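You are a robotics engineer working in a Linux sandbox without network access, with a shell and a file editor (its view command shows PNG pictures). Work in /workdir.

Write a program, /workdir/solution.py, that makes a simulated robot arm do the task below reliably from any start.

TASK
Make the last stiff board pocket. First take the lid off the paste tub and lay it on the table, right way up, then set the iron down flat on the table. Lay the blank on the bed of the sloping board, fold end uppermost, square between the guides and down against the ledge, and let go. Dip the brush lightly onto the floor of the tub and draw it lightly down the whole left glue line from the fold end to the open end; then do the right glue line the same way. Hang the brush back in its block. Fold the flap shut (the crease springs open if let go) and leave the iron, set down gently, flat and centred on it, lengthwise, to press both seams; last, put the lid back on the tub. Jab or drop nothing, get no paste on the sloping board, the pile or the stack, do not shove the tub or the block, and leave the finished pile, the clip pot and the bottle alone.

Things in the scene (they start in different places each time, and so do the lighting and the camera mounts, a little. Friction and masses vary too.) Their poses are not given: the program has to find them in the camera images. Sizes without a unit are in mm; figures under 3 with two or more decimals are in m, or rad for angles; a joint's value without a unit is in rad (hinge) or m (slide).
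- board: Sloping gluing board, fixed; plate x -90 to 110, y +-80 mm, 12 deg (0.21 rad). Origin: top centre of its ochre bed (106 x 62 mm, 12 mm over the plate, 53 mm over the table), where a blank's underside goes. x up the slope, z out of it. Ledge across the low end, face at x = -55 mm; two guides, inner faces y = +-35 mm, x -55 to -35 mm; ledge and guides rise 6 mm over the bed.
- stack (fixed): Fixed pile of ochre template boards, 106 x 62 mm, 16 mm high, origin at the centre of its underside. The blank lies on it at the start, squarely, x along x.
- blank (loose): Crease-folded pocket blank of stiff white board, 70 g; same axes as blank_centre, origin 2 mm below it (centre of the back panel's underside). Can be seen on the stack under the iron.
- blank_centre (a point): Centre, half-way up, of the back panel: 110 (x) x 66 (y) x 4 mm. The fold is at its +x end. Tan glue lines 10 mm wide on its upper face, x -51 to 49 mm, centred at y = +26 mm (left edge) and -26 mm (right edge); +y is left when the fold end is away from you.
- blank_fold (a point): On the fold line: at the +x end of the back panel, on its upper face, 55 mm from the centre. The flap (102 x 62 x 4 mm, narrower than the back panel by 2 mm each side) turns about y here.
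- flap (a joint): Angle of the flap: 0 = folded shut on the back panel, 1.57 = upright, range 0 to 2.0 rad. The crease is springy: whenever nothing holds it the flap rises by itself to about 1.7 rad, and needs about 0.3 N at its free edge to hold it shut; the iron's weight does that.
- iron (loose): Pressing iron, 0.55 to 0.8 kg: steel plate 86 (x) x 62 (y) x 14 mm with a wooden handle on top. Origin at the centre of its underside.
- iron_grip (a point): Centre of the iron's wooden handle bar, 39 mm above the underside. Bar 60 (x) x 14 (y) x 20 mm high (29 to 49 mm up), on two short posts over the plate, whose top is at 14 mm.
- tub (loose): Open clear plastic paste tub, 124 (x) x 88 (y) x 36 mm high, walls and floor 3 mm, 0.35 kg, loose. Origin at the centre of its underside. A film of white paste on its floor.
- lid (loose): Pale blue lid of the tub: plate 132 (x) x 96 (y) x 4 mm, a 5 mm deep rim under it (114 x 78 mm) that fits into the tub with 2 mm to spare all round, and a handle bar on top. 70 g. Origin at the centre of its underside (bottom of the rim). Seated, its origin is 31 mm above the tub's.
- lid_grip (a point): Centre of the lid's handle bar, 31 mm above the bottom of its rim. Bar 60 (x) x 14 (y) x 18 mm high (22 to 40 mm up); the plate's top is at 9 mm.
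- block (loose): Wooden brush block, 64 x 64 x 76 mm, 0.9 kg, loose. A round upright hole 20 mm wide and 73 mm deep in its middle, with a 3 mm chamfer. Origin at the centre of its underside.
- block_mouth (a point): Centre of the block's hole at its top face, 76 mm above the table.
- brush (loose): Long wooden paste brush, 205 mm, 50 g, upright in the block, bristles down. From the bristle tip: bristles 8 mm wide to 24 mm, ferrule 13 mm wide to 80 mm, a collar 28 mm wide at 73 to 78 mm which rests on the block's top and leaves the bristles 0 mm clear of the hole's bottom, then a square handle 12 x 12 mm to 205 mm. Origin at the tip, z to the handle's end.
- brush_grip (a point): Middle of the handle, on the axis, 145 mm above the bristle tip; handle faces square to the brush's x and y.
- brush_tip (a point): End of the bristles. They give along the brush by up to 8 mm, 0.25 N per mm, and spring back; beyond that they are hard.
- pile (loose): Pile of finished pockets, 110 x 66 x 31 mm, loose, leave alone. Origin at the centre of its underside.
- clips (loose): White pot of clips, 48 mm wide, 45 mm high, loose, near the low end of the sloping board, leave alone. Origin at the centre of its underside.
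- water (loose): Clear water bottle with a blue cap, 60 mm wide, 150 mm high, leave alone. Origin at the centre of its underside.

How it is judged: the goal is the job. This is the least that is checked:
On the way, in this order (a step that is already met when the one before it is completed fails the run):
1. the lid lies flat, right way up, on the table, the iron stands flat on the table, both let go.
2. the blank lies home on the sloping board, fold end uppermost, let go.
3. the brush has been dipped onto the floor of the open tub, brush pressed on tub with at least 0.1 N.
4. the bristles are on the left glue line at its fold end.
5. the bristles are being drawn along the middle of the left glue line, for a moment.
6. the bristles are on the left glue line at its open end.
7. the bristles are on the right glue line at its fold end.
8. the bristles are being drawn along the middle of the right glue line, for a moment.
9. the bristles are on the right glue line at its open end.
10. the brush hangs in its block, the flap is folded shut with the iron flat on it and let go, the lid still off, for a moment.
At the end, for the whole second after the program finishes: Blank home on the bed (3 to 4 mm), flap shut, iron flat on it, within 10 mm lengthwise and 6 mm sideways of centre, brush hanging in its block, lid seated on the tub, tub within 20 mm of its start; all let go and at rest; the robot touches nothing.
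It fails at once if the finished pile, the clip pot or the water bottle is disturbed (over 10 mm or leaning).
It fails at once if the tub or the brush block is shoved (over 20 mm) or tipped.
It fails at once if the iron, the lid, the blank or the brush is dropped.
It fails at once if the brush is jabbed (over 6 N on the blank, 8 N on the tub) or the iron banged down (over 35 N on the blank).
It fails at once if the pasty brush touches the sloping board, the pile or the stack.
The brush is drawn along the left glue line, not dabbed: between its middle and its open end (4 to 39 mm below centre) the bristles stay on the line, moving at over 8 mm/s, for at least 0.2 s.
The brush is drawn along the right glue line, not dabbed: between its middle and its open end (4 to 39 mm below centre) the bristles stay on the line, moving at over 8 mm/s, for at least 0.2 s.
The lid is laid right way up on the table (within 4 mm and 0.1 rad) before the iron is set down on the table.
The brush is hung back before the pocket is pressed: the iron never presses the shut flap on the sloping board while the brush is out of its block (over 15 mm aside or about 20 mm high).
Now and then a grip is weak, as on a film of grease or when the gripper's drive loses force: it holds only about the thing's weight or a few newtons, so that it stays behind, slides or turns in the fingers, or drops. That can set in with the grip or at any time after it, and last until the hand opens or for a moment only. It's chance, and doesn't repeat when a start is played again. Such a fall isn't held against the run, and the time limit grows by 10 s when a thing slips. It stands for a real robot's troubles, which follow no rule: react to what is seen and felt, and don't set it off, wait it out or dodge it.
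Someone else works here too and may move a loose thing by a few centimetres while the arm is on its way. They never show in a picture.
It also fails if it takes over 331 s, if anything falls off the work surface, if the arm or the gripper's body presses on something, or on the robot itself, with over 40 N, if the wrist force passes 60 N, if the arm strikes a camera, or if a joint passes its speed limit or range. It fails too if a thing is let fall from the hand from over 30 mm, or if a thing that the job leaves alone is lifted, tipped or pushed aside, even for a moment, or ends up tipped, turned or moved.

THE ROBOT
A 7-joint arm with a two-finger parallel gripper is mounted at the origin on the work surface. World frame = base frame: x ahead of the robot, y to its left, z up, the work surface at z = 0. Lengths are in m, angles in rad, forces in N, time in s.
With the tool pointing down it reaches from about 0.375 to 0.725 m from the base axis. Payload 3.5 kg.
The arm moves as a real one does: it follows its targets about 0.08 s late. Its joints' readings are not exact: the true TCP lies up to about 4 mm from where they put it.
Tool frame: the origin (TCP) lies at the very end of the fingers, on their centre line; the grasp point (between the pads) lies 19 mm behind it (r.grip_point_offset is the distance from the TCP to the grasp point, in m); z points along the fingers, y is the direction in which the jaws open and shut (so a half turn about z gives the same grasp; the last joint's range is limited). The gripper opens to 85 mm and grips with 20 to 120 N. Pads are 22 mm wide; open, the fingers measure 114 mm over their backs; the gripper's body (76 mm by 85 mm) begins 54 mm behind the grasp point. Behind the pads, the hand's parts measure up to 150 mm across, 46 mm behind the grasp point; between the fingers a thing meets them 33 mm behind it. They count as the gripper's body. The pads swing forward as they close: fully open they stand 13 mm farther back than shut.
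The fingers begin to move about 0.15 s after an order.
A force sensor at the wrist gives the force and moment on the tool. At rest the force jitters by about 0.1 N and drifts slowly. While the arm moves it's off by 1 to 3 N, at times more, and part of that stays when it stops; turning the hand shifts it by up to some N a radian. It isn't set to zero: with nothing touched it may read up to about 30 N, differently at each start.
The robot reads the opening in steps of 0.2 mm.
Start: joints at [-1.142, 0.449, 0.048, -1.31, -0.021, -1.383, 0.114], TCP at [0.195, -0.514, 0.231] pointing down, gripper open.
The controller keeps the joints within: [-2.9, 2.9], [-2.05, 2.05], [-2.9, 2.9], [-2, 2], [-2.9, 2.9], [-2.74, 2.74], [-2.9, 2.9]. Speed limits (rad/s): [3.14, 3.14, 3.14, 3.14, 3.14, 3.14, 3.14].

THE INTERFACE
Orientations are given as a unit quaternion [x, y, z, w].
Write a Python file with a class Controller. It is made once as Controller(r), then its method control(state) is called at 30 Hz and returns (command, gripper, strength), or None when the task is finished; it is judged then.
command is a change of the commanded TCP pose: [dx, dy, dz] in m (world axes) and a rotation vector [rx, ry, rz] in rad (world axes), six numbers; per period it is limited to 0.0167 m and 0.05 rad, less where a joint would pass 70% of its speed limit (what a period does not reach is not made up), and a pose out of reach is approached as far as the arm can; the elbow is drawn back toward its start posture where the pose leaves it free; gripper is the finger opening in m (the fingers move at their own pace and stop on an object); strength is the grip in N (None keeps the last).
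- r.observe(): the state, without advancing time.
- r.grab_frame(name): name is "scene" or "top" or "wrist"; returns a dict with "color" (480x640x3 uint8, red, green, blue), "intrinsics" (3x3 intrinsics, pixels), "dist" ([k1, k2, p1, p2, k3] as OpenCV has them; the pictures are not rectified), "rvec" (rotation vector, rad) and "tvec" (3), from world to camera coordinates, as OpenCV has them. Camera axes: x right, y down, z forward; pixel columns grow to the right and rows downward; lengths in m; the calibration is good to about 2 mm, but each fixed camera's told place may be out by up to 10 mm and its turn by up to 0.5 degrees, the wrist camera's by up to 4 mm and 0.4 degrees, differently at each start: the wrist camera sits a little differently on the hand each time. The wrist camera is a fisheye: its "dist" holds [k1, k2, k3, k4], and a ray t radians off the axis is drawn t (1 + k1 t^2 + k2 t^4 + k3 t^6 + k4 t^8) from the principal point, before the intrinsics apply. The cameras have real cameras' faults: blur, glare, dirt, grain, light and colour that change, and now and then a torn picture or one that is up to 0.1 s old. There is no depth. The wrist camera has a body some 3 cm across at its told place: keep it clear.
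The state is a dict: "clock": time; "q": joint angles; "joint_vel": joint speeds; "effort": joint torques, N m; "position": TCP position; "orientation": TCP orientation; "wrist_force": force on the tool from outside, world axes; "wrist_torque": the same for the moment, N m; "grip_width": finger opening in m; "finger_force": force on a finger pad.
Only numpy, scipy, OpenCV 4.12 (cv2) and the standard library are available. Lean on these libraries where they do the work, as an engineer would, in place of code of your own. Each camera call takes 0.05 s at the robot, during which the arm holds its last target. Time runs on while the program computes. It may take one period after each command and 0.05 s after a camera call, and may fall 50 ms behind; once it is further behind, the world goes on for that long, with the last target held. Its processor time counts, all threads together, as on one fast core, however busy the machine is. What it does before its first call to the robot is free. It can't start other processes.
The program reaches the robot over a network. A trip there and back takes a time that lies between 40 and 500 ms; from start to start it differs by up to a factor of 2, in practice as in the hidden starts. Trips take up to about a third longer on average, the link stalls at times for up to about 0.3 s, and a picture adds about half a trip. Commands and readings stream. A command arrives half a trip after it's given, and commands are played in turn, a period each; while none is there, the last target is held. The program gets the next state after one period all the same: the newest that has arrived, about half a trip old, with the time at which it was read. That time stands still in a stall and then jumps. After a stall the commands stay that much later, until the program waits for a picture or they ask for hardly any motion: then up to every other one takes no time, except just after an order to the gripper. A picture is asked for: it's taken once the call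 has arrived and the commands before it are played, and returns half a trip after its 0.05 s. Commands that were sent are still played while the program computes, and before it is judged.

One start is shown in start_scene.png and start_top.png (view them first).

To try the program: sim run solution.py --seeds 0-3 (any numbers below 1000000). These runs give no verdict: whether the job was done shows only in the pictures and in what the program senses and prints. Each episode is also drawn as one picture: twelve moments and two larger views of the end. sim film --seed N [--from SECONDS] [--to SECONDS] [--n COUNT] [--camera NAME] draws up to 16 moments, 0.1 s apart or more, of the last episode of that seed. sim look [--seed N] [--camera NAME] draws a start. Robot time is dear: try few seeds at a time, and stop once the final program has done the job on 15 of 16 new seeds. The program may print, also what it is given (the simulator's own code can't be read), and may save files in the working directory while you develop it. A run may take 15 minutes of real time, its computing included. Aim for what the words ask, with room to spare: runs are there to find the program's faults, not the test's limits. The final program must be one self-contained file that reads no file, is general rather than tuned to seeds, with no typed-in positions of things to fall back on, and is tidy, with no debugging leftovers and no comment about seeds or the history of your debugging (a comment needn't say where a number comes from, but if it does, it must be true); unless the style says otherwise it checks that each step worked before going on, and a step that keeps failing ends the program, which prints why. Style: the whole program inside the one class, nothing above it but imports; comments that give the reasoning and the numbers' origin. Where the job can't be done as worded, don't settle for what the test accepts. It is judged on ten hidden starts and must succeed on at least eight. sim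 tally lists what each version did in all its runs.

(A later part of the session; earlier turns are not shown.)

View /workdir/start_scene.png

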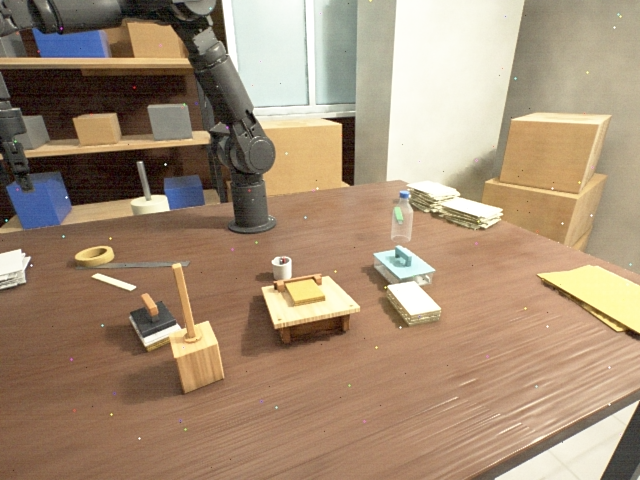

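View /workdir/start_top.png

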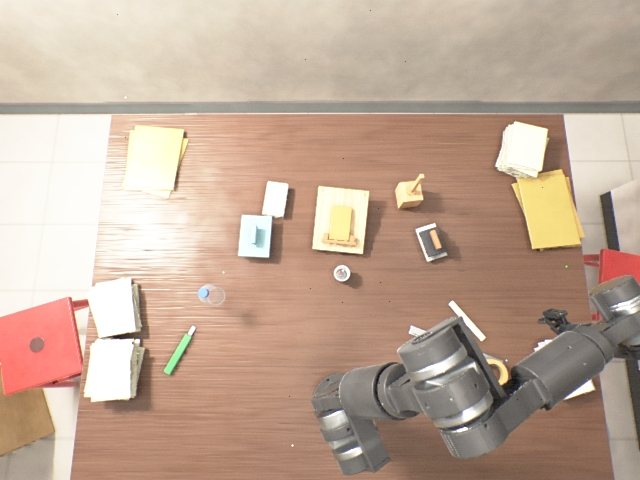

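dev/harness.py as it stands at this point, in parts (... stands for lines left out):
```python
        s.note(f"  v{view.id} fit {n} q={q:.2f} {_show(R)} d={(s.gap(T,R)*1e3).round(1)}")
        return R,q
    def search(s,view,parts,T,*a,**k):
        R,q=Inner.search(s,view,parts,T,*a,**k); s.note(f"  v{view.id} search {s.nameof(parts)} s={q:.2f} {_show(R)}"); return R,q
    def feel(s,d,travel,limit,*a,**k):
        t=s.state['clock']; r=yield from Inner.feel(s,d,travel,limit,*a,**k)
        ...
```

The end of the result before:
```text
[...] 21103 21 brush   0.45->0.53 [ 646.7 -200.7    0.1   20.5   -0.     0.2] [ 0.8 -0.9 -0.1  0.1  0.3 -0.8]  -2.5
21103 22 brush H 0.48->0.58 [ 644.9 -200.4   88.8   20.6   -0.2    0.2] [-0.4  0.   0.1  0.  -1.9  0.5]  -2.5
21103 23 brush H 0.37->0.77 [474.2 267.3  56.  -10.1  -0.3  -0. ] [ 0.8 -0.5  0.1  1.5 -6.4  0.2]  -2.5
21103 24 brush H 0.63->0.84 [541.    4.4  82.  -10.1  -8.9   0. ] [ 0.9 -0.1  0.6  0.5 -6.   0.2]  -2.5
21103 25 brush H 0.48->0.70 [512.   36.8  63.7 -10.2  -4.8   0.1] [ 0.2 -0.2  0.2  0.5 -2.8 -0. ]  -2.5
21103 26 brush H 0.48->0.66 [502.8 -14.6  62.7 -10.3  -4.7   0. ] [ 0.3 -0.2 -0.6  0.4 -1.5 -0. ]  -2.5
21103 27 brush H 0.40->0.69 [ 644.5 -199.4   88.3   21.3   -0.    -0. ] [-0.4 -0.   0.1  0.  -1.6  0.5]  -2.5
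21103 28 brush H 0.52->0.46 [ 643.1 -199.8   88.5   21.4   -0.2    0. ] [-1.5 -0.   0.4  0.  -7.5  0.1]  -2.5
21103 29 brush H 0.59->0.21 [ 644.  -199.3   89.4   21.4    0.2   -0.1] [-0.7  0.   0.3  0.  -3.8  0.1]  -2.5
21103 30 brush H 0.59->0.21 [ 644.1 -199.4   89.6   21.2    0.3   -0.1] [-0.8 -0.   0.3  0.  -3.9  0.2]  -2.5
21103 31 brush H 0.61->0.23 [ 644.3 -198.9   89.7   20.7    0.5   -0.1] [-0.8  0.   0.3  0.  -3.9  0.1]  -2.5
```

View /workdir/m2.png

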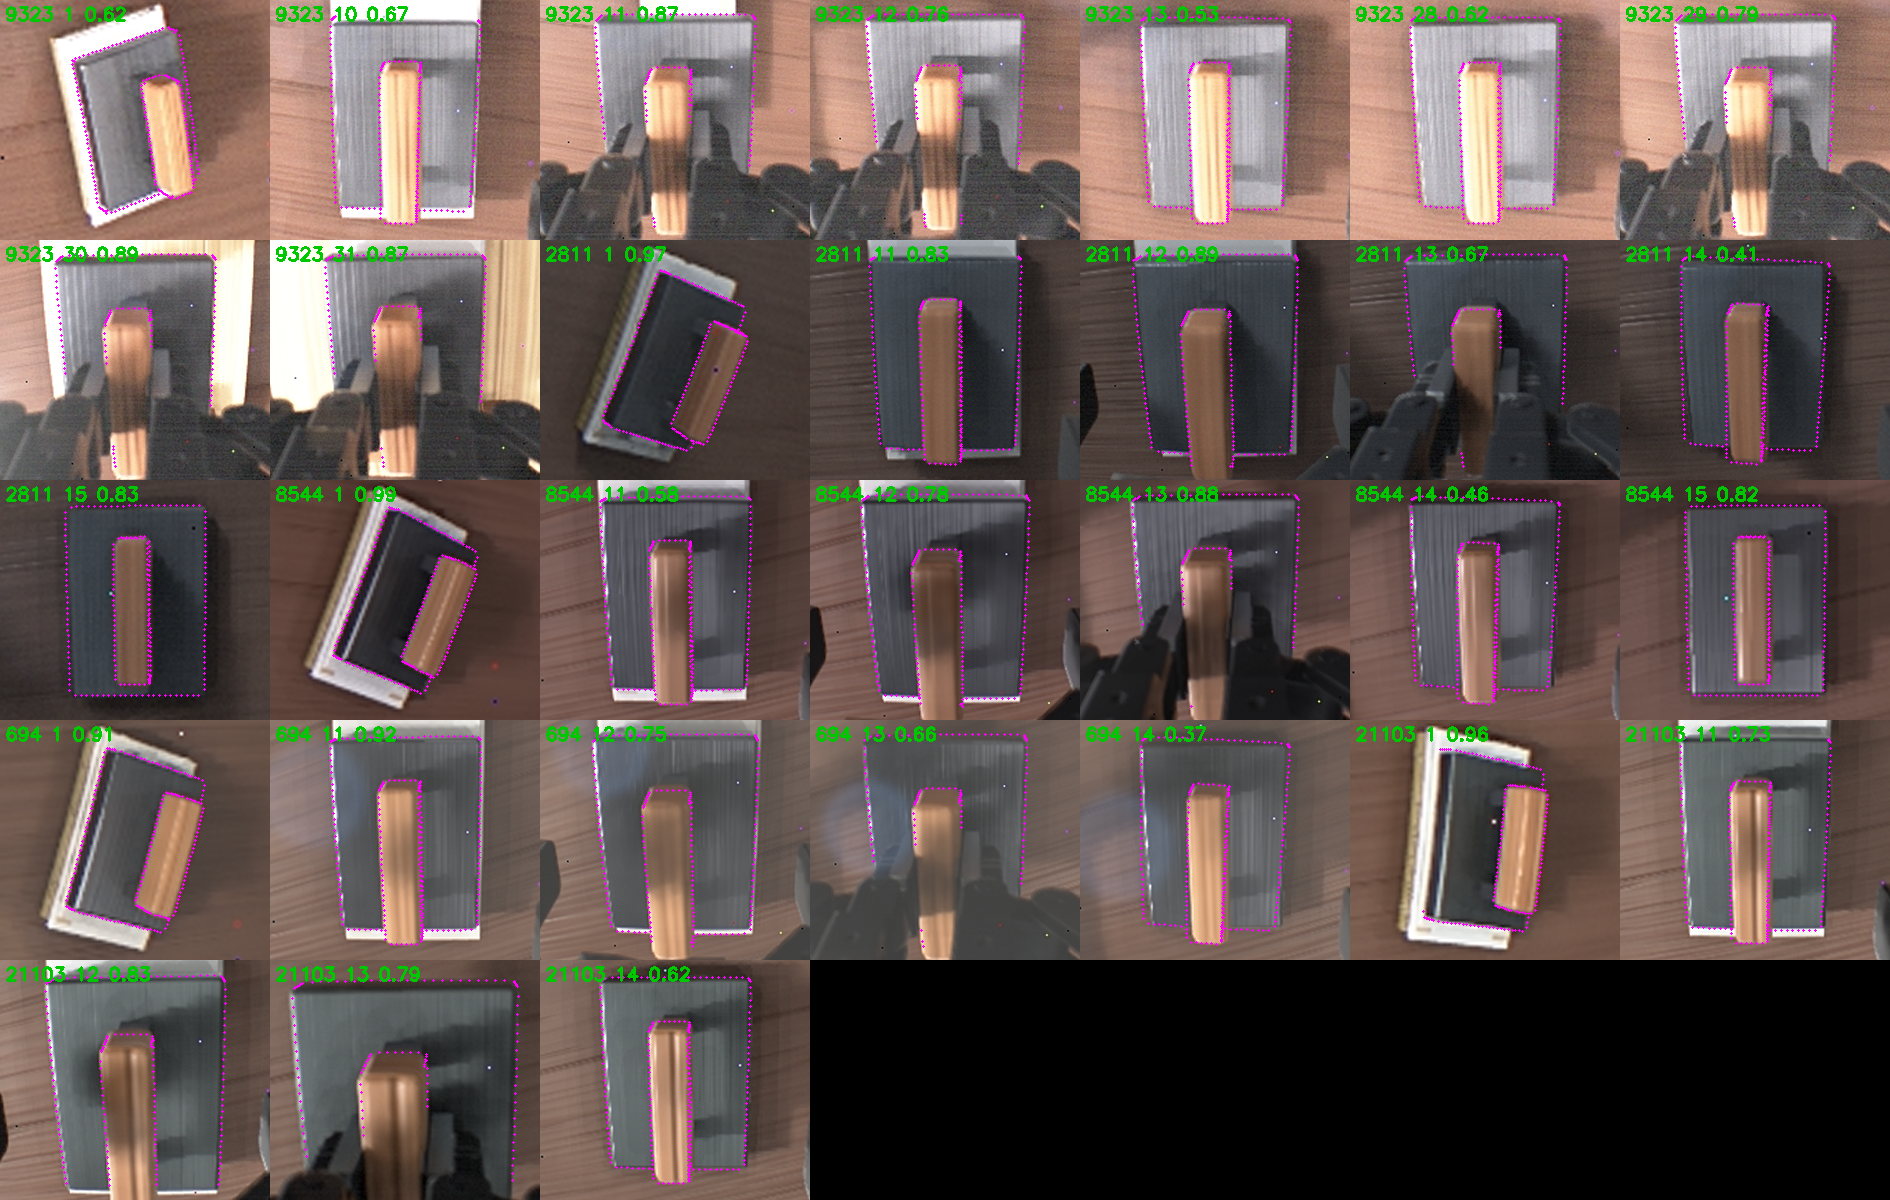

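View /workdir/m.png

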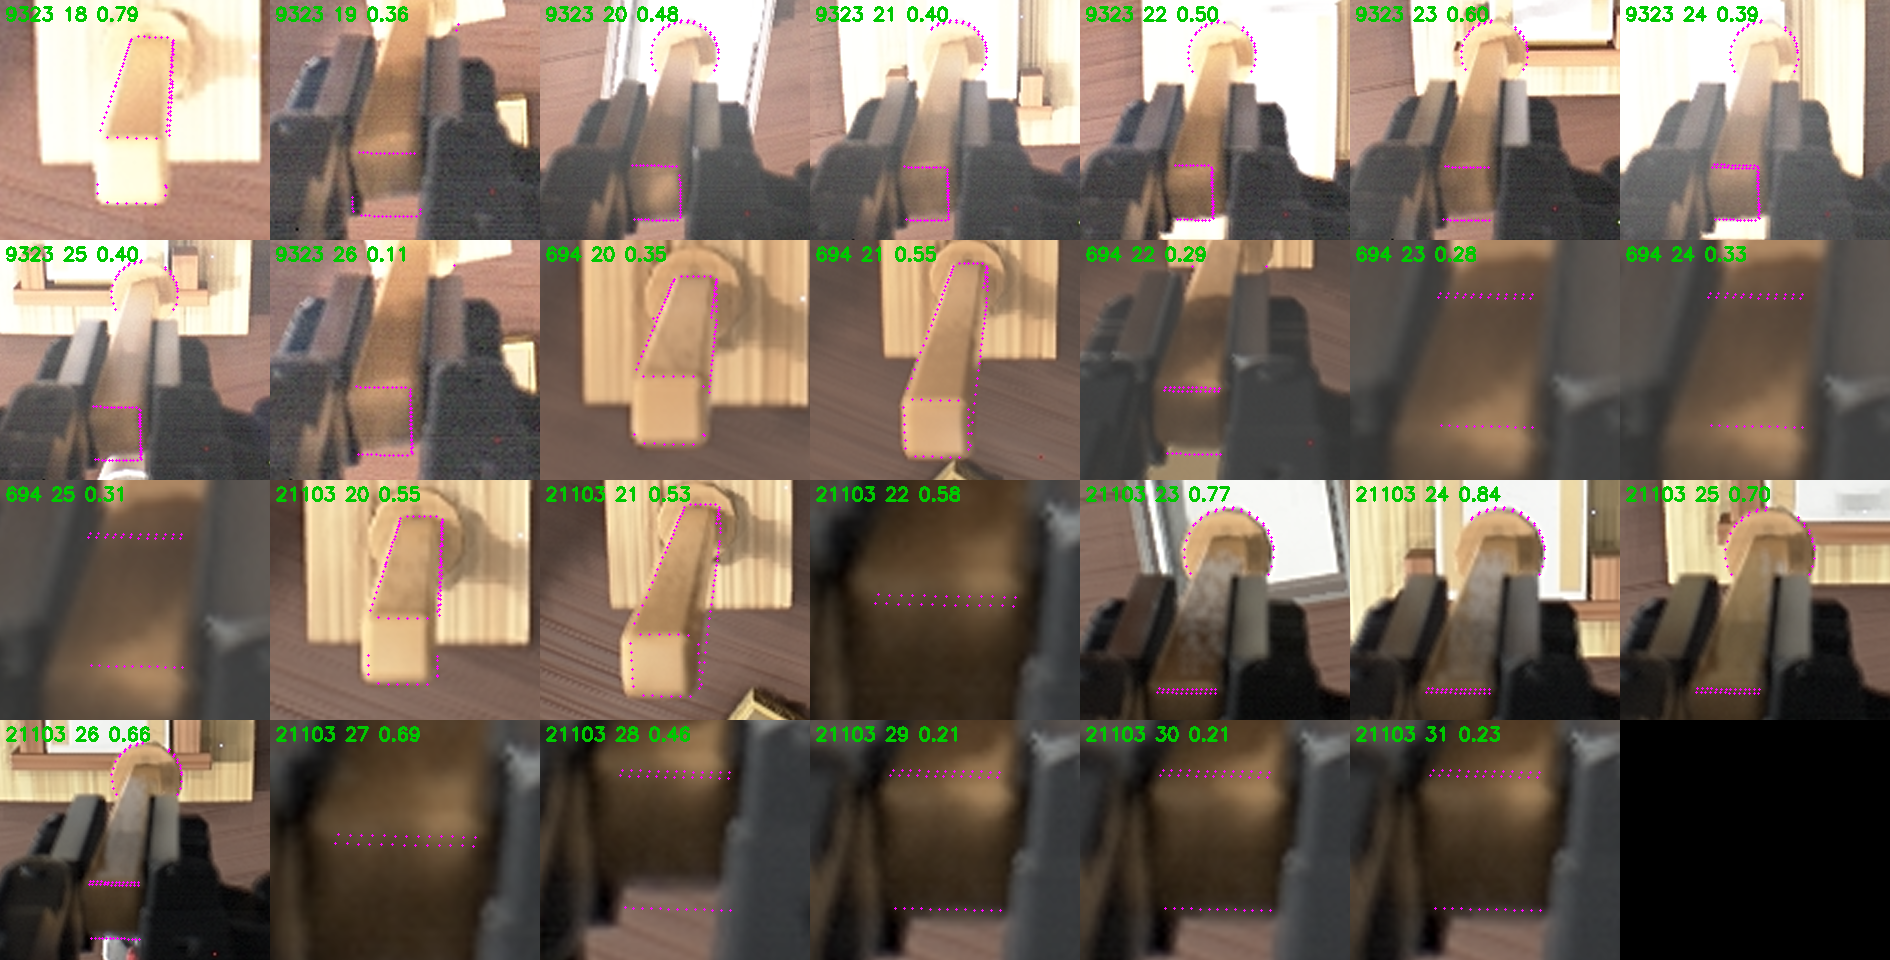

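```bash
cd /workdir; python3 - <<'E'
exec(open('dev/ed.py').read())
sub(V,'''        # The steel, and the brush's handle in the shade of the fingers, may be lighter or darker
        # than the table: only their hue is sure.
        steel, shaded_beech = (85, 96, 106), (135, 100, 40)
''','''        # The steel may show lighter or darker than the table: only its hue is sure.
        steel = (85, 96, 106)
''',"box(42.7, 30.7, (0.5, 13.3), steel","box(42.4, 30.4, (0.5, 13.3), steel",
'''[box(5.7, 5.7, (80, 204.5), beech, spacing=5), collar],''','''[box(5.8, 5.8, (80, 204.5), beech, spacing=1.5, shade=0), collar],''',
'''[collar, box(5.7, 5.7, (78, 203), beech, spacing=None, shade=0),
                           box(5.7, 5.7, (203, 204.5), shaded_beech, spacing=0.7, shade=0)],''','''[box(6.5, 6.5, (78, 205)), collar],''',
"for a, b in pairs if colour and spacing else []:","for a, b in pairs if colour else []:",
'''One without
        a spacing has no points. shade is how much darker upright faces are than level ones.''','''shade is how
        much darker upright faces are than level ones.''',
"radii=(8, 5, 3, 2.5, 2.5)):","radii=(8, 6, 4, 3, 2.5, 2.5)):",
'''        sigma is how far the pose may lie from T, in its own axes; a seventh unknown takes up what
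        is left of the swelling. Gives''','''        sigma is how far the pose may lie from T, in its own axes, and how many pixels of swelling
        may be left over. Gives''',
"np.square([*sigma, 0.3])","np.square(sigma)",
'''        best_score, best = 0.0, T
''','''        matches = []
''','''            if score[peak] > best_score:
                best_score, best = score[peak], turned
                best[:2, 3] = xs[peak], ys[peak]
        return support @ best, best_score''','''            turned[:2, 3] = xs[peak], ys[peak]
            matches.append((score[peak], support @ turned))
        return [P for _, P in sorted(matches, key=lambda match: -match[0])]''',
'''"""Best match for a model slid over its support (the table unless given) by up to half from
        T and turned by each of turns. Only the directions of the colour steps count, so exposure
        does not. taken lists (centre, radius) of places where the model cannot be."""''','''"""Slide a model over its support (the table unless given) by up to half from T, turned by
        each of turns. Gives the best pose for each turn, the best of all first.

        Only the directions of the colour steps count, so exposure does not. taken lists the centre
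        and radius of places where the model cannot be.
        """''')
sub(To,"(x, y, z, then turns about them)","(x, y, z, turns about them, swelling)",
"0.004, 0.004, 0.1)","0.004, 0.004, 0.1, 0.4)","0.15, 0.15, 0.15)","0.15, 0.15, 0.15, 0.3)",
'''    HELD = (0.003, 0.001, 0.003, 0.006, 0.015, 0.015)''','''    HELD = (0.003, 0.001, 0.003, 0.006, 0.015, 0.015, 0.4)
    # The same for the board, when it is measured again from another pose of the arm.
    FIXED = (0.002, 0.002, 0.0015, 0.003, 0.003, 0.004, 0.3)''',
"self.held = self.in_hand = self.held_width = self.taken_from = self.lost = None","self.held = self.in_hand = self.held_width = self.lost = None\n        self.brush_moved = False")
between(Mo,'        guess = was[name]\n','    def calibrate_wrist','''        guess, fits = was[name], []

        def put(T):
            for other in [name, *riders]:
                self.where[other] = T @ np.linalg.inv(guess) @ was[other]

        matches = self.search(view, self.models[pattern], guess, half, np.arange(-turn, turn + 0.01, 0.08),
                              support=guess)
        for T in [guess, *matches[:3]]:
            put(T)
            fits.append(self.fit(view, name, T, self.ASKEW if askew else self.RESTING))
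        T, quality = max(fits, key=lambda fit: fit[1])
        if quality < self.GOOD_FIT:
            self.where = was
            return None
        # Tilts of under 0.025 rad are errors of the fit, and would pile up from look to look.
        put(self.pose(*T[:3, 3], self.heading(T)) if T[2, 2] > np.cos(0.025) else T)
        return np.linalg.norm(T[:3, 3] - guess[:3, 3])

''')
sub(Mo,"        guess, fits = was[name], []\n","        guess, fits = was[name], []\n        askew = name == self.lost and guess[2, 2] < np.cos(0.025)\n",
"[0.003] * 3 + [0.001] * 3,","[0.003] * 3 + [0.001] * 3 + [0.3],",
'''            self.where[name], _ = self.search(view, self.models["iron on blank" if name == "iron" else name],
                                              middle, (0.27, 0.5), turns, 0.004, taken)''','''            self.where[name] = self.search(view, self.models["iron on blank" if name == "iron" else name],
                                           middle, (0.27, 0.5), turns, 0.004, taken)[0]''',
"(0.01, 0.01, 0.004, 0.004, 0.004, 0.05)","(0.01, 0.01, 0.004, 0.004, 0.004, 0.05, 0.3)")
between(Mo,'            T, _ = self.search(view, self.models["back panel"','        quality, T = max(fits, key=lambda fit: fit[0])','''            matches = self.search(view, self.models["back panel" if name == "blank" else name], guess, 0.12,
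                                  np.arange(-0.9, 0.91, 0.09), support=support)
            for T in matches[:3]:
                parts, context = self.models[name], self.around(name, T)
                flat, quality = self.refine(view, parts, T, self.RESTING, context)
                # A thing more often lies flat than askew, so that fit gets a small bonus.
                fits.append((quality + 0.08, flat))
                fits.append(self.refine(view, parts, T, self.ASKEW, context, (14, 10, 8, 5, 3, 2.5, 2.5))[::-1])
''')
sub('dev/harness.py','''R,q=Inner.search(s,view,parts,T,*a,**k); s.note(f"  v{view.id} search {s.nameof(parts)} s={q:.2f} {_show(R)}"); return R,q''','''R=Inner.search(s,view,parts,T,*a,**k); s.note(f"  v{view.id} search {s.nameof(parts)} {_show(R[0])}"); return R''')

sub(Ta,"(0.002, 0.002, 0.001, 0.008, 0.008, 0.03))\n            if quality < self.GOOD_FIT:","self.HANGING)\n            if quality < self.GOOD_FIT:",
'''self.fit(view, name, self.where[name],
                                                 self.HANGING)''','''self.fit(view, name, self.where[name], self.HANGING)''',
"(0.004, 0.004, 0.001, 0.004, 0.004, 0.02))","self.HANGING if name == \"brush\" else self.CLOSE)",
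"self.held, self.held_width, self.taken_from = name, self.state[\"grip_width\"], T","self.held, self.held_width, self.brush_moved = name, self.state[\"grip_width\"], False",
"self.gap(self.hand() @ self.POINT_DOWN, T)","self.gap(self.hand() @ self.POINT_DOWN, seen)",
"(0.002, 0.002, 0.002, 0.004, 0.004, 0.005))","self.FIXED)",
"(0.005, 0.003, 0.001, 0.004, 0.004, 0.02))","self.CLOSE)",
"(0.0001, 0.002, 0.001, 0.002, 0.0001, 0.002), radii=(4, 3, 2.5))","(0.0001, 0.002, 0.001, 0.002, 0.0001, 0.002, 0.3),\n                                 radii=(4, 3, 2.5))",
"(0.004, 0.004, 0.003, 0.03, 0.03, 0.03)","(0.004, 0.004, 0.003, 0.03, 0.03, 0.03, 0.3)",
'''"brush": 0.088}''','''"brush": 0.118}''',
"        # The flap follows the iron up until it stands upright; the brush has 73 mm in its hole.\n","        # The flap follows the iron up until it stands upright. The brush has 73 mm in its hole, and\n        # may slide down by 42 mm before it leaves the pads.\n")
sub(To,"    # The same for the board,","""    CLOSE = (0.004, 0.004, 0.001, 0.004, 0.004, 0.02, 0.4)
    HANGING = (0.002, 0.002, 0.0005, 0.004, 0.004, 0.02, 0.6)
    # The same for the board,""")
between(Ta,'    def measure_hold','    def holding_at','''    def measure_hold(self, view):
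        """The held thing's pose in the hand, or None if it does not show clearly.

        Of the brush only the collar shows, and only against white. That tells that it has moved, but
        not a slide from a swing, so the slide is left to be found by touch.
        """
        name = self.held
        sigma = (0.002, 0.002, 0.0005, 0.002, 0.002, 0.002, 1.0) if name == "brush" else self.HELD
        expected = view.hand @ self.in_hand
        T, quality = self.fit(view, name, expected, sigma)
        if quality < 0.6:
            # Between flat pads a thing can only swing and slide: try those.
            def support(P):
                edges = self.edges(view, self.model(name), P, context)
                return np.sum(self.match_edges(view, edges, P, 3)[1]) if len(edges.local) else 0.0

            context = self.around(name, T)
            pivot = view.hand @ self.pose(z=-self.GRASP_POINT)
            slides = [0.0] if name == "brush" else np.arange(-0.008, 0.025, 0.008)
            guesses = [pivot @ self.pose(pitch=swing) @ self.pose(z=self.GRASP_POINT + slide) @ self.in_hand
                       for swing in np.arange(-0.6, 0.61, 0.03 if name == "brush" else 0.06) for slide in slides]
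            other, better = max((self.fit(view, name, P, sigma) for P in sorted(guesses, key=support)[-4:]),
                                key=lambda fit: fit[1])
            if better > max(0.6, quality + 0.2):
                T, quality = other, better
        return np.linalg.inv(view.hand) @ T if quality > self.GOOD_FIT else None

    def has_slipped(self, in_hand):
        shift, swing = {"lid": (0.005, 0.05), "iron": (0.007, 0.08),
                        "blank": (0.004, 0.05), "brush": (0.003, 0.02)}[self.held]
        change = self.gap(self.in_hand, in_hand)
        return np.linalg.norm(change[:3]) > shift or abs(change[4]) > swing

    def check_hold(self):
        """Look at the held thing; a weak grip, or one in which it has moved, ends the try."""
        view = yield from self.look()
        name, in_hand = self.held, self.measure_hold(view)
        slipped = in_hand is None or self.has_slipped(in_hand)
        # Lid and blank show sharply enough to improve on what was known at the grip.
        if in_hand is not None and (slipped or name in ("lid", "blank")):
            self.in_hand = in_hand
            self.where[name] = view.hand @ in_hand
        if slipped:
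            self.brush_moved = name == "brush"
            raise self.Retry(f"the {name} has moved in the fingers")
        if self.grip_is_weak():
            raise self.Retry(f"the grip on the {name} is weak")
        return view

''')
sub(Ta,'''        in_hand, quality = self.measure_hold(view)
        if quality > self.GOOD_FIT and self.has_slipped(in_hand):
            self.in_hand = in_hand
        # The finger tips stand out below a blank and are the first to touch.
        start = 0.012 if self.held == "blank" else 0.006
''','''        in_hand = self.measure_hold(view)
        if in_hand is not None and self.has_slipped(in_hand):
            self.in_hand = in_hand
        # The finger tips stand out below a blank and are the first to touch.
        start = 0.03 if in_hand is None else 0.012 if self.held == "blank" else 0.006
''')
between(Ta,'    def touch_with_brush','    def press(self)','''    def touch_with_brush(self, normal, gap):
        """From gap over a surface, press the bristles in by about half of their 8 mm.

        They give 0.25 N a millimetre, so 0.6 N is felt 2.4 mm in. Gives how far the hand went until
        the tip touched, and in all.
        """
        felt = yield from self.feel(-normal, gap + 0.008, 0.6, 0.0014 if gap < 0.01 else 0.003)
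        if felt is None:
            yield from self.move(self.shifted(self.target, 0.012 * normal), 0.05)
            self.brush_moved = True
            raise self.Retry("the bristles met nothing")
        yield from self.move(self.shifted(self.target, -0.0013 * normal))
        return felt - 0.0024, felt + 0.0013

    def lift_brush(self, normal):
        """Lift the bristles off, and check by the force that goes away that they were pressed."""
        yield from self.settle()
        pressed = self.force(8)
        yield from self.move(self.shifted(self.target, 0.012 * normal), 0.03)
        yield from self.settle()
        if (pressed - self.force(8)) @ normal < 0.3:
            self.brush_moved = True
            raise self.Retry("the bristles were not pressed on")

    def over_tub(self, height):
        """Hand pose with the brush upright over the tub's floor. 10 mm short of the middle, the
        collar shows against the paste."""
        return self.brush_at(self.at_height(self.where["tub"], self.level + 0.003 + height) @ [-0.01, 0, 0, 1],
                             self.heading(self.where["board"]))

    def bring_brush_to_tub(self):
        """A look on the way finds the tub, so that the collar then has the paste behind it."""
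        yield from self.travel(self.at_height(self.over_tub(0.06), max(self.over_tub(0.08)[2, 3], self.target[2, 3])))
        view = yield from self.look()
        if self.spot(view, "tub") is None and self.spot(view, "tub", half=0.11) is None:
            raise self.Retry("the open tub does not show")
        yield from self.move(self.over_tub(0.05))

    def dip(self):
        yield from self.bring_brush_to_tub()
        yield from self.check_hold()
        yield from self.move(self.over_tub(0.008), 0.08)
        yield from self.touch_with_brush(self.UP, 0.008)
        yield from self.lift_brush(self.UP)
        yield from self.rise(0.085)

    def check_over_blank(self):
        """Check the brush where its collar shows against the blank, and measure the board afresh:
        the hand is far higher than when it laid the blank."""
        board = self.where["board"]
        yield from self.travel(self.brush_at(board @ [-0.01, 0, 0.03, 1], self.heading(board), 0.15))
        self.follow_board((yield from self.check_hold()))

    def follow_board(self, view):
        board = self.where["board"]
        seen, quality = self.fit(view, "board", board, self.FIXED)
        if quality > self.GOOD_FIT:
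            self.where["board"], self.where["blank"] = seen, seen @ np.linalg.inv(board) @ self.where["blank"]

    def draw_line(self, y):
        """Draw the brush down the glue line at y. The line runs from x = 49 to -51 mm and the
        bristles are 8 mm wide; they stop 5 mm short of the ledge.

        At the fold the brush leans away from the flap, to clear it with its collar. It
        straightens on the way down, or the arm would fold too tightly at the open end.
        """
        blank = self.where["blank"]
        heading, normal = self.heading(blank), blank[:3, 2]

        def stroke(s, z):
            return self.brush_at(blank @ [0.045 - 0.091 * s, y, 0.004 + z, 1], heading, 0.28 - 0.2 * s)

        yield from self.move(stroke(0, 0.018))
        yield from self.move(stroke(0, 0.006), 0.05)
        _, gone = yield from self.touch_with_brush(normal, 0.006)
        yield from self.pause(0.3)
        self.steer = blank[:3, 0]
        yield from self.follow(lambda s: stroke(s, 0.006 - gone), 3.2)
        self.steer = None
        yield from self.lift_brush(normal)

    def paste(self):
        yield from self.find("brush")
        yield from self.grip("brush")
        yield from self.lift_clear()
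        yield from self.settle()
        if self.grip_is_weak():
            raise self.Retry("the grip on the brush is weak")
        yield from self.dip()
        yield from self.check_over_blank()
        for y in (0.026, -0.026):
            yield from self.draw_line(y)
            yield from self.check_over_blank()

    def remeasure_brush(self):
        """Find how a brush that has moved sits in the fingers: its slide by touching the tub's floor,
        then its swing from where the collar shows."""
        yield from self.bring_brush_to_tub()
        for touch in (True, False):
            in_hand = self.measure_hold((yield from self.look()))
            if in_hand is not None:
                self.in_hand = in_hand
            if touch:
                yield from self.move(self.over_tub(0.05))
                touched, _ = yield from self.touch_with_brush(self.UP, 0.065)
                self.in_hand = self.in_hand @ self.pose(z=touched - 0.05)
                yield from self.move(self.over_tub(0.05), 0.08)
        self.brush_moved = False

    def hang_brush(self):
        def hanging():
            return self.facing_out(self.where["block"], np.pi / 2) @ self.pose(z=0.003)

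        yield from self.rise(max(0.003, self.level + 0.105 - (self.target @ self.in_hand)[2, 3]))
        if self.brush_moved:
            yield from self.remeasure_brush()
            yield from self.rise(0.055)
        for _ in range(self.TRIES):
            yield from self.travel(self.holding_at(hanging() @ self.pose(z=0.095)))
            moved = self.spot((yield from self.look()), "block")
            if moved is not None and moved < 0.012:
                break
        else:
            raise self.Retry("the block does not show")
        # The mouth is 73 mm above the hanging tip. Should the tip miss it, the bristles' give covers
        # the overrun.
        yield from self.move(self.holding_at(hanging() @ self.pose(z=0.079)), 0.08)
        felt = yield from self.feel(-self.UP, 0.073, 1.3, 0.003)
        if felt is not None and felt < 0.058:
            yield from self.rise(felt + 0.015)
            self.brush_moved = True
            raise self.Retry("the brush caught on the way into its block")
        if felt is None:
            yield from self.feel(-self.UP, 0.012, 1.5)
        view = yield from self.let_go()
        self.spot(view, "block", half=0.012, turn=0.08)
        self.where["brush"], quality = self.fit(view, "brush", hanging(), self.HANGING)
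        if quality < self.GOOD_FIT:
            raise self.Retry("the brush does not hang in its block")

    def put_brush_away(self):
        if self.held:
            yield from self.hang_brush()
        else:
            yield from self.find("brush")

''')
sub(Ta,'''        view = yield from self.check_hold()
        board = self.where["board"]
        seen, quality = self.fit(view, "board", board, (0.002, 0.002, 0.001, 0.003, 0.003, 0.004))
        if quality > self.GOOD_FIT:
            self.where["board"], self.where["blank"] = seen, seen @ np.linalg.inv(board) @ blank
''','''        self.follow_board((yield from self.check_hold()))
''')
E
sh dev/build.sh; cat > dev/t11.py <<'E'
exec(open('dev/vt.py').read())
for tag in eval(sys.argv[1]):
    d=load(tag); seen=set()
    for x in d['fit']:
        n=x['name'].split()[-1]
        if n in ('iron','brush') and (x['id'],n) not in seen:
            seen.add((x['id'],n)); f=d['frame'][x['id']]; v=mv(f); t=time.process_time()
            if c.held==n:
                c.where[n]=v.hand@c.in_hand
                if n=='brush' and np.linalg.norm(c.where[n][:2,3]-c.where['block'][:2,3])<.04: continue
                true=c.in_hand; out=[]
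                for sw,sl in((0,0),(.05,0),(-.25,0),(0,-.012)):
                    c.in_hand=c.pose(z=-.0187,pitch=sw)@c.pose(z=.0187+sl)@true; m=c.measure_hold(v)
                    out.append('None' if m is None else f"{int(c.has_slipped(m))} {(c.gap(true,m)[[0,1,2,4]]*1e3).round(0)}")
                print(tag,x['id'],'held',n,' | '.join(out),round(time.process_time()-t,1))
            elif n=='iron':
                out=[]; w=dict(c.where)
                for sh,yaw in(((0,0,0),0),((.03,-.02,0),.2),((-.02,.035,0),-.15)):
                    c.where=dict(w); D=c.shifted(w['iron']@c.pose(yaw=yaw),sh)@np.linalg.inv(w['iron'])
                    for k in ['iron']+(['blank','stack'] if c.flap_shut() else []): c.where[k]=D@w[k]
                    r=c.spot(v,'iron'); out.append('None' if r is None else str(show(c.where['iron'])[:4]))
                print(tag,x['id'],'iron',*out,round(c.fit(v,'iron',c.where['iron'])[1],2),round(time.process_time()-t,1))
            else:
                T,q=c.fit(v,n,x['T0'],c.HANGING); print(tag,x['id'],'hanging',round(q,2),(c.gap(x['T0'],T)*1e3).round(1), 'absent:',round(c.fit(v,n,c.shifted(x['T0'],[0,.02,0]),c.HANGING)[1],2))
E
python3 dev/t11.py "(9323,2811,8544,694,21103)"
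```

```text
9323 1 iron [ 482.3 -250.8   22.7    8.7] [ 482.4 -250.7   22.8    8.8] [ 482.4 -250.8   22.6    8.9] 0.82 0.8
9323 10 iron [ 487.4 -250.6   21.5    7.6] [ 487.6 -250.6   21.8    7.7] [ 487.3 -250.6   21.7    7.5] 0.62 0.8
9323 11 held iron 0 [ 1. -0. -2. -4.] | 0 [  1.  -0.  -2. -37.] | 1 [ 0. -0. -2.  1.] | 1 [ 1. -0. -1. -2.] 1.1
9323 12 held iron 0 [ 0.  1. -2.  3.] | 0 [  1.   1.  -2. -36.] | 1 [ 0.  1. -2. 10.] | 1 [-1.  1. -2. 47.] 1.6
9323 13 iron [ 535.3 -378.8   -1.     7.5] [ 535.3 -378.8   -1.     7.5] [ 535.3 -378.8   -1.     7.5] 0.63 0.7
9323 18 hanging 1.0 [-0.4 -1.  -0.   0.9 -0.3 -0. ] absent: 0.48
9323 20 held brush 0 [ 1.  0. -0.  0.] | 1 [  6.   0.   0. -50.] | 1 [  3.   0.   0. -20.] | 1 [  8.  -0.  12. -60.] 0.4
9323 21 held brush 0 [ 1.  1. -0.  0.] | 1 [  6.   1.   0. -50.] | 0 [-42.   1.   5. 250.] | 1 [  5.   1.  12. -30.] 0.3
9323 22 held brush 0 [ 1.  1. -0.  0.] | 1 [  6.   1.   0. -50.] | 1 [  3.   1.   0. -20.] | 1 [  8.   1.  12. -60.] 0.5
9323 23 held brush 0 [ 0.  0. -0.  0.] | 1 [-3.  0. -0. 40.] | 1 [-3.  0. -0. 40.] | 1 [ 2.  1. 12.  0.] 0.6
9323 24 held brush 0 [ 1.  1. -0.  0.] | 1 [  6.  -1.   0. -50.] | 1 [  2.  -1.   0. -20.] | 0 [-3. -2. 12. -0.] 0.9
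9323 25 held brush 0 [ 1.  0. -0.  0.] | 0 [  6.  -0.   0. -50.] | 1 [  3.   0.   0. -20.] | None 0.7
9323 28 iron [ 534.7 -378.9   -1.8    7.7] [ 534.7 -378.9   -1.8    7.7] [ 534.7 -378.9   -1.8    7.7] 0.73 0.6
9323 29 held iron 0 [-0.  0. -1. -4.] | 0 [  0.   0.  -2. -34.] | 1 [-0.  0. -1.  3.] | 1 [-0. -0.  1.  4.] 0.7
9323 30 held iron 0 [-0. -1. -3. -9.] | 0 [  0.  -1.  -3. -39.] | 0 [ -9.  -1.   0. 245.] | 0 [ 2.  1.  9. 13.] 0.2
9323 31 held iron 0 [-2. -0. -3. 15.] | 0 [ -2.  -1.  -4. -48.] | 0 [ -9.  -0.   1. 244.] | 1 [-2. -0. -1. 14.] 0.2
2811 1 iron [ 482.2 -294.4   23.2   -5.7] [ 482.2 -294.4   23.2   -5.7] [ 482.1 -294.4   23.2   -5.8] 0.96 0.7
2811 11 iron [ 489.  -297.9   23.1   -6.2] [ 489.  -297.9   23.    -6.1] [ 489.  -297.9   23.2   -6.2] 0.73 0.7
2811 12 iron [ 489.5 -298.1   23.8   -6.3] [ 489.5 -298.1   24.2   -6.3] [ 489.5 -298.1   24.1   -6.3] 0.88 0.7
2811 13 held iron 0 [-0.  0. -1. -2.] | 0 [-1.  0. -1.  9.] | 1 [-1.  0. -1.  9.] | 1 [ 0. -1.  3.  7.] 2.2
2811 14 iron [ 489.4 -440.1    0.    -6.2] [ 489.4 -440.1   -0.    -6.2] [ 489.4 -440.1    0.    -6.1] 0.73 0.7
2811 15 iron [ 490.4 -439.     0.3   -6.1] [ 490.4 -439.     0.3   -6.1] [ 490.4 -439.     0.3   -6.1] 0.83 0.7
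8544 1 iron [ 493.7 -294.4   23.   -15.1] [ 493.8 -294.4   23.2  -15.1] [ 493.7 -294.5   23.   -15.2] 0.99 0.6
8544 11 iron [ 497.2 -293.8   20.6  -17.1] [ 497.3 -293.9   20.5  -16.7] [ 497.5 -295.6   21.9  -15.1] 0.7 0.6
8544 12 iron [ 496.6 -295.3   20.8  -15.3] [ 496.8 -295.3   21.9  -15.4] [ 497.  -295.6   21.2  -15.2] 0.86 0.7
8544 13 held iron 0 [-0.  0.  0.  4.] | 0 [  2.   0.  -1. -40.] | 1 [-0.  0.  0. 10.] | 1 [0. 0. 1. 6.] 0.9
8544 14 iron [ 504.9 -433.6   -3.1  -15.9] [ 504.8 -433.6   -3.2  -15.7] [ 504.9 -433.6   -3.1  -16. ] 0.51 0.7
8544 15 iron [ 505.9 -433.1   -2.1  -15.3] [ 505.9 -433.1   -2.1  -15.2] [ 505.9 -433.1   -2.   -15.2] 0.81 0.7
694 1 iron [ 467.4 -266.9   22.7  -18.9] [ 467.3 -267.1   22.8  -18.4] [ 467.6 -266.5   22.9  -18.8] 0.92 0.7
694 11 iron [ 474.5 -266.9   21.7  -18.6] [ 474.4 -266.8   21.5  -18.8] [ 474.5 -267.    21.9  -18.5] 0.86 0.8
694 12 iron [ 473.5 -266.4   21.7  -18.9] [ 474.  -266.5   21.2  -19.2] [ 473.2 -266.3   20.4  -18.4] 0.77 0.8
694 13 held iron 0 [-0. -0. -1. -1.] | 0 [  1.  -0.  -1. -50.] | 1 [-1.  0. -1.  8.] | 1 [-0.  0.  4.  4.] 1.6
694 14 iron [ 505.4 -404.    -1.7  -21.6] [ 505.4 -403.9   -1.7  -21.6] [ 505.4 -403.9   -1.6  -21.7] 0.4 0.7
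694 20 hanging 0.92 [ 0.3  0.7 -0.  -0.5  0.3  0.2] absent: 0.08
694 21 hanging 0.5 [ -0.7  -0.   -0.1   0.4  -0.7 -10.2] absent: 0.11
21103 1 iron [ 500.7 -270.3   21.9  -12.9] [ 500.7 -270.1   21.9  -13.7] [ 500.7 -270.2   22.   -12.9] 0.98 0.7
21103 11 iron [ 502.  -271.9   19.1  -14.5] [ 502.3 -272.    19.5  -14.4] [ 502.1 -271.9   19.2  -14.6] 0.57 0.7
21103 12 iron [ 501.6 -273.1   21.3  -13.7] [ 501.6 -273.2   21.4  -13.7] [ 501.4 -273.3   19.7  -13.4] 0.87 0.7
21103 13 held iron 0 [ 1.  0. -1. -1.] | 0 [  2.  -0.  -0. -39.] | 1 [  2.  -0.  -0. -39.] | 1 [1. 0. 2. 1.] 0.8
21103 14 iron [ 469.7 -409.    -4.8  -14.7] [ 469.7 -409.    -4.8  -14.6] [ 469.7 -409.    -4.7  -14.6] 0.62 0.7
21103 20 hanging 0.91 [ 0.8  0.4 -0.  -0.   0.6 -0.3] absent: 0.37
21103 21 hanging 0.38 [ 0.4  0.6 -0.1 -0.9  0.4 -4.8] absent: 0.23
21103 23 held brush 0 [ 1. -1. -0.  0.] | 1 [  5.  -1.   0. -50.] | 1 [-0. -1. -0. 10.] | 1 [ 2. -1. 12.  0.] 0.2
21103 24 held brush 0 [ 0. -0. -0.  0.] | 1 [  5.  -0.   0. -50.] | 1 [-3.  0. -0. 40.] | 1 [ 2. -0. 12.  0.] 0.3
21103 25 held brush 0 [ 0. -0. -0.  0.] | 1 [  5.   1.   0. -50.] | 1 [-1. -0. -0. 10.] | 0 [ 1. -1. 12.  0.] 0.5
21103 26 held brush 0 [-0. -0.  0. -0.] | 1 [  5.  -1.   0. -50.] | 1 [-1.  0.  0. 10.] | 0 [ 1. -0. 12.  0.] 0.3
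```

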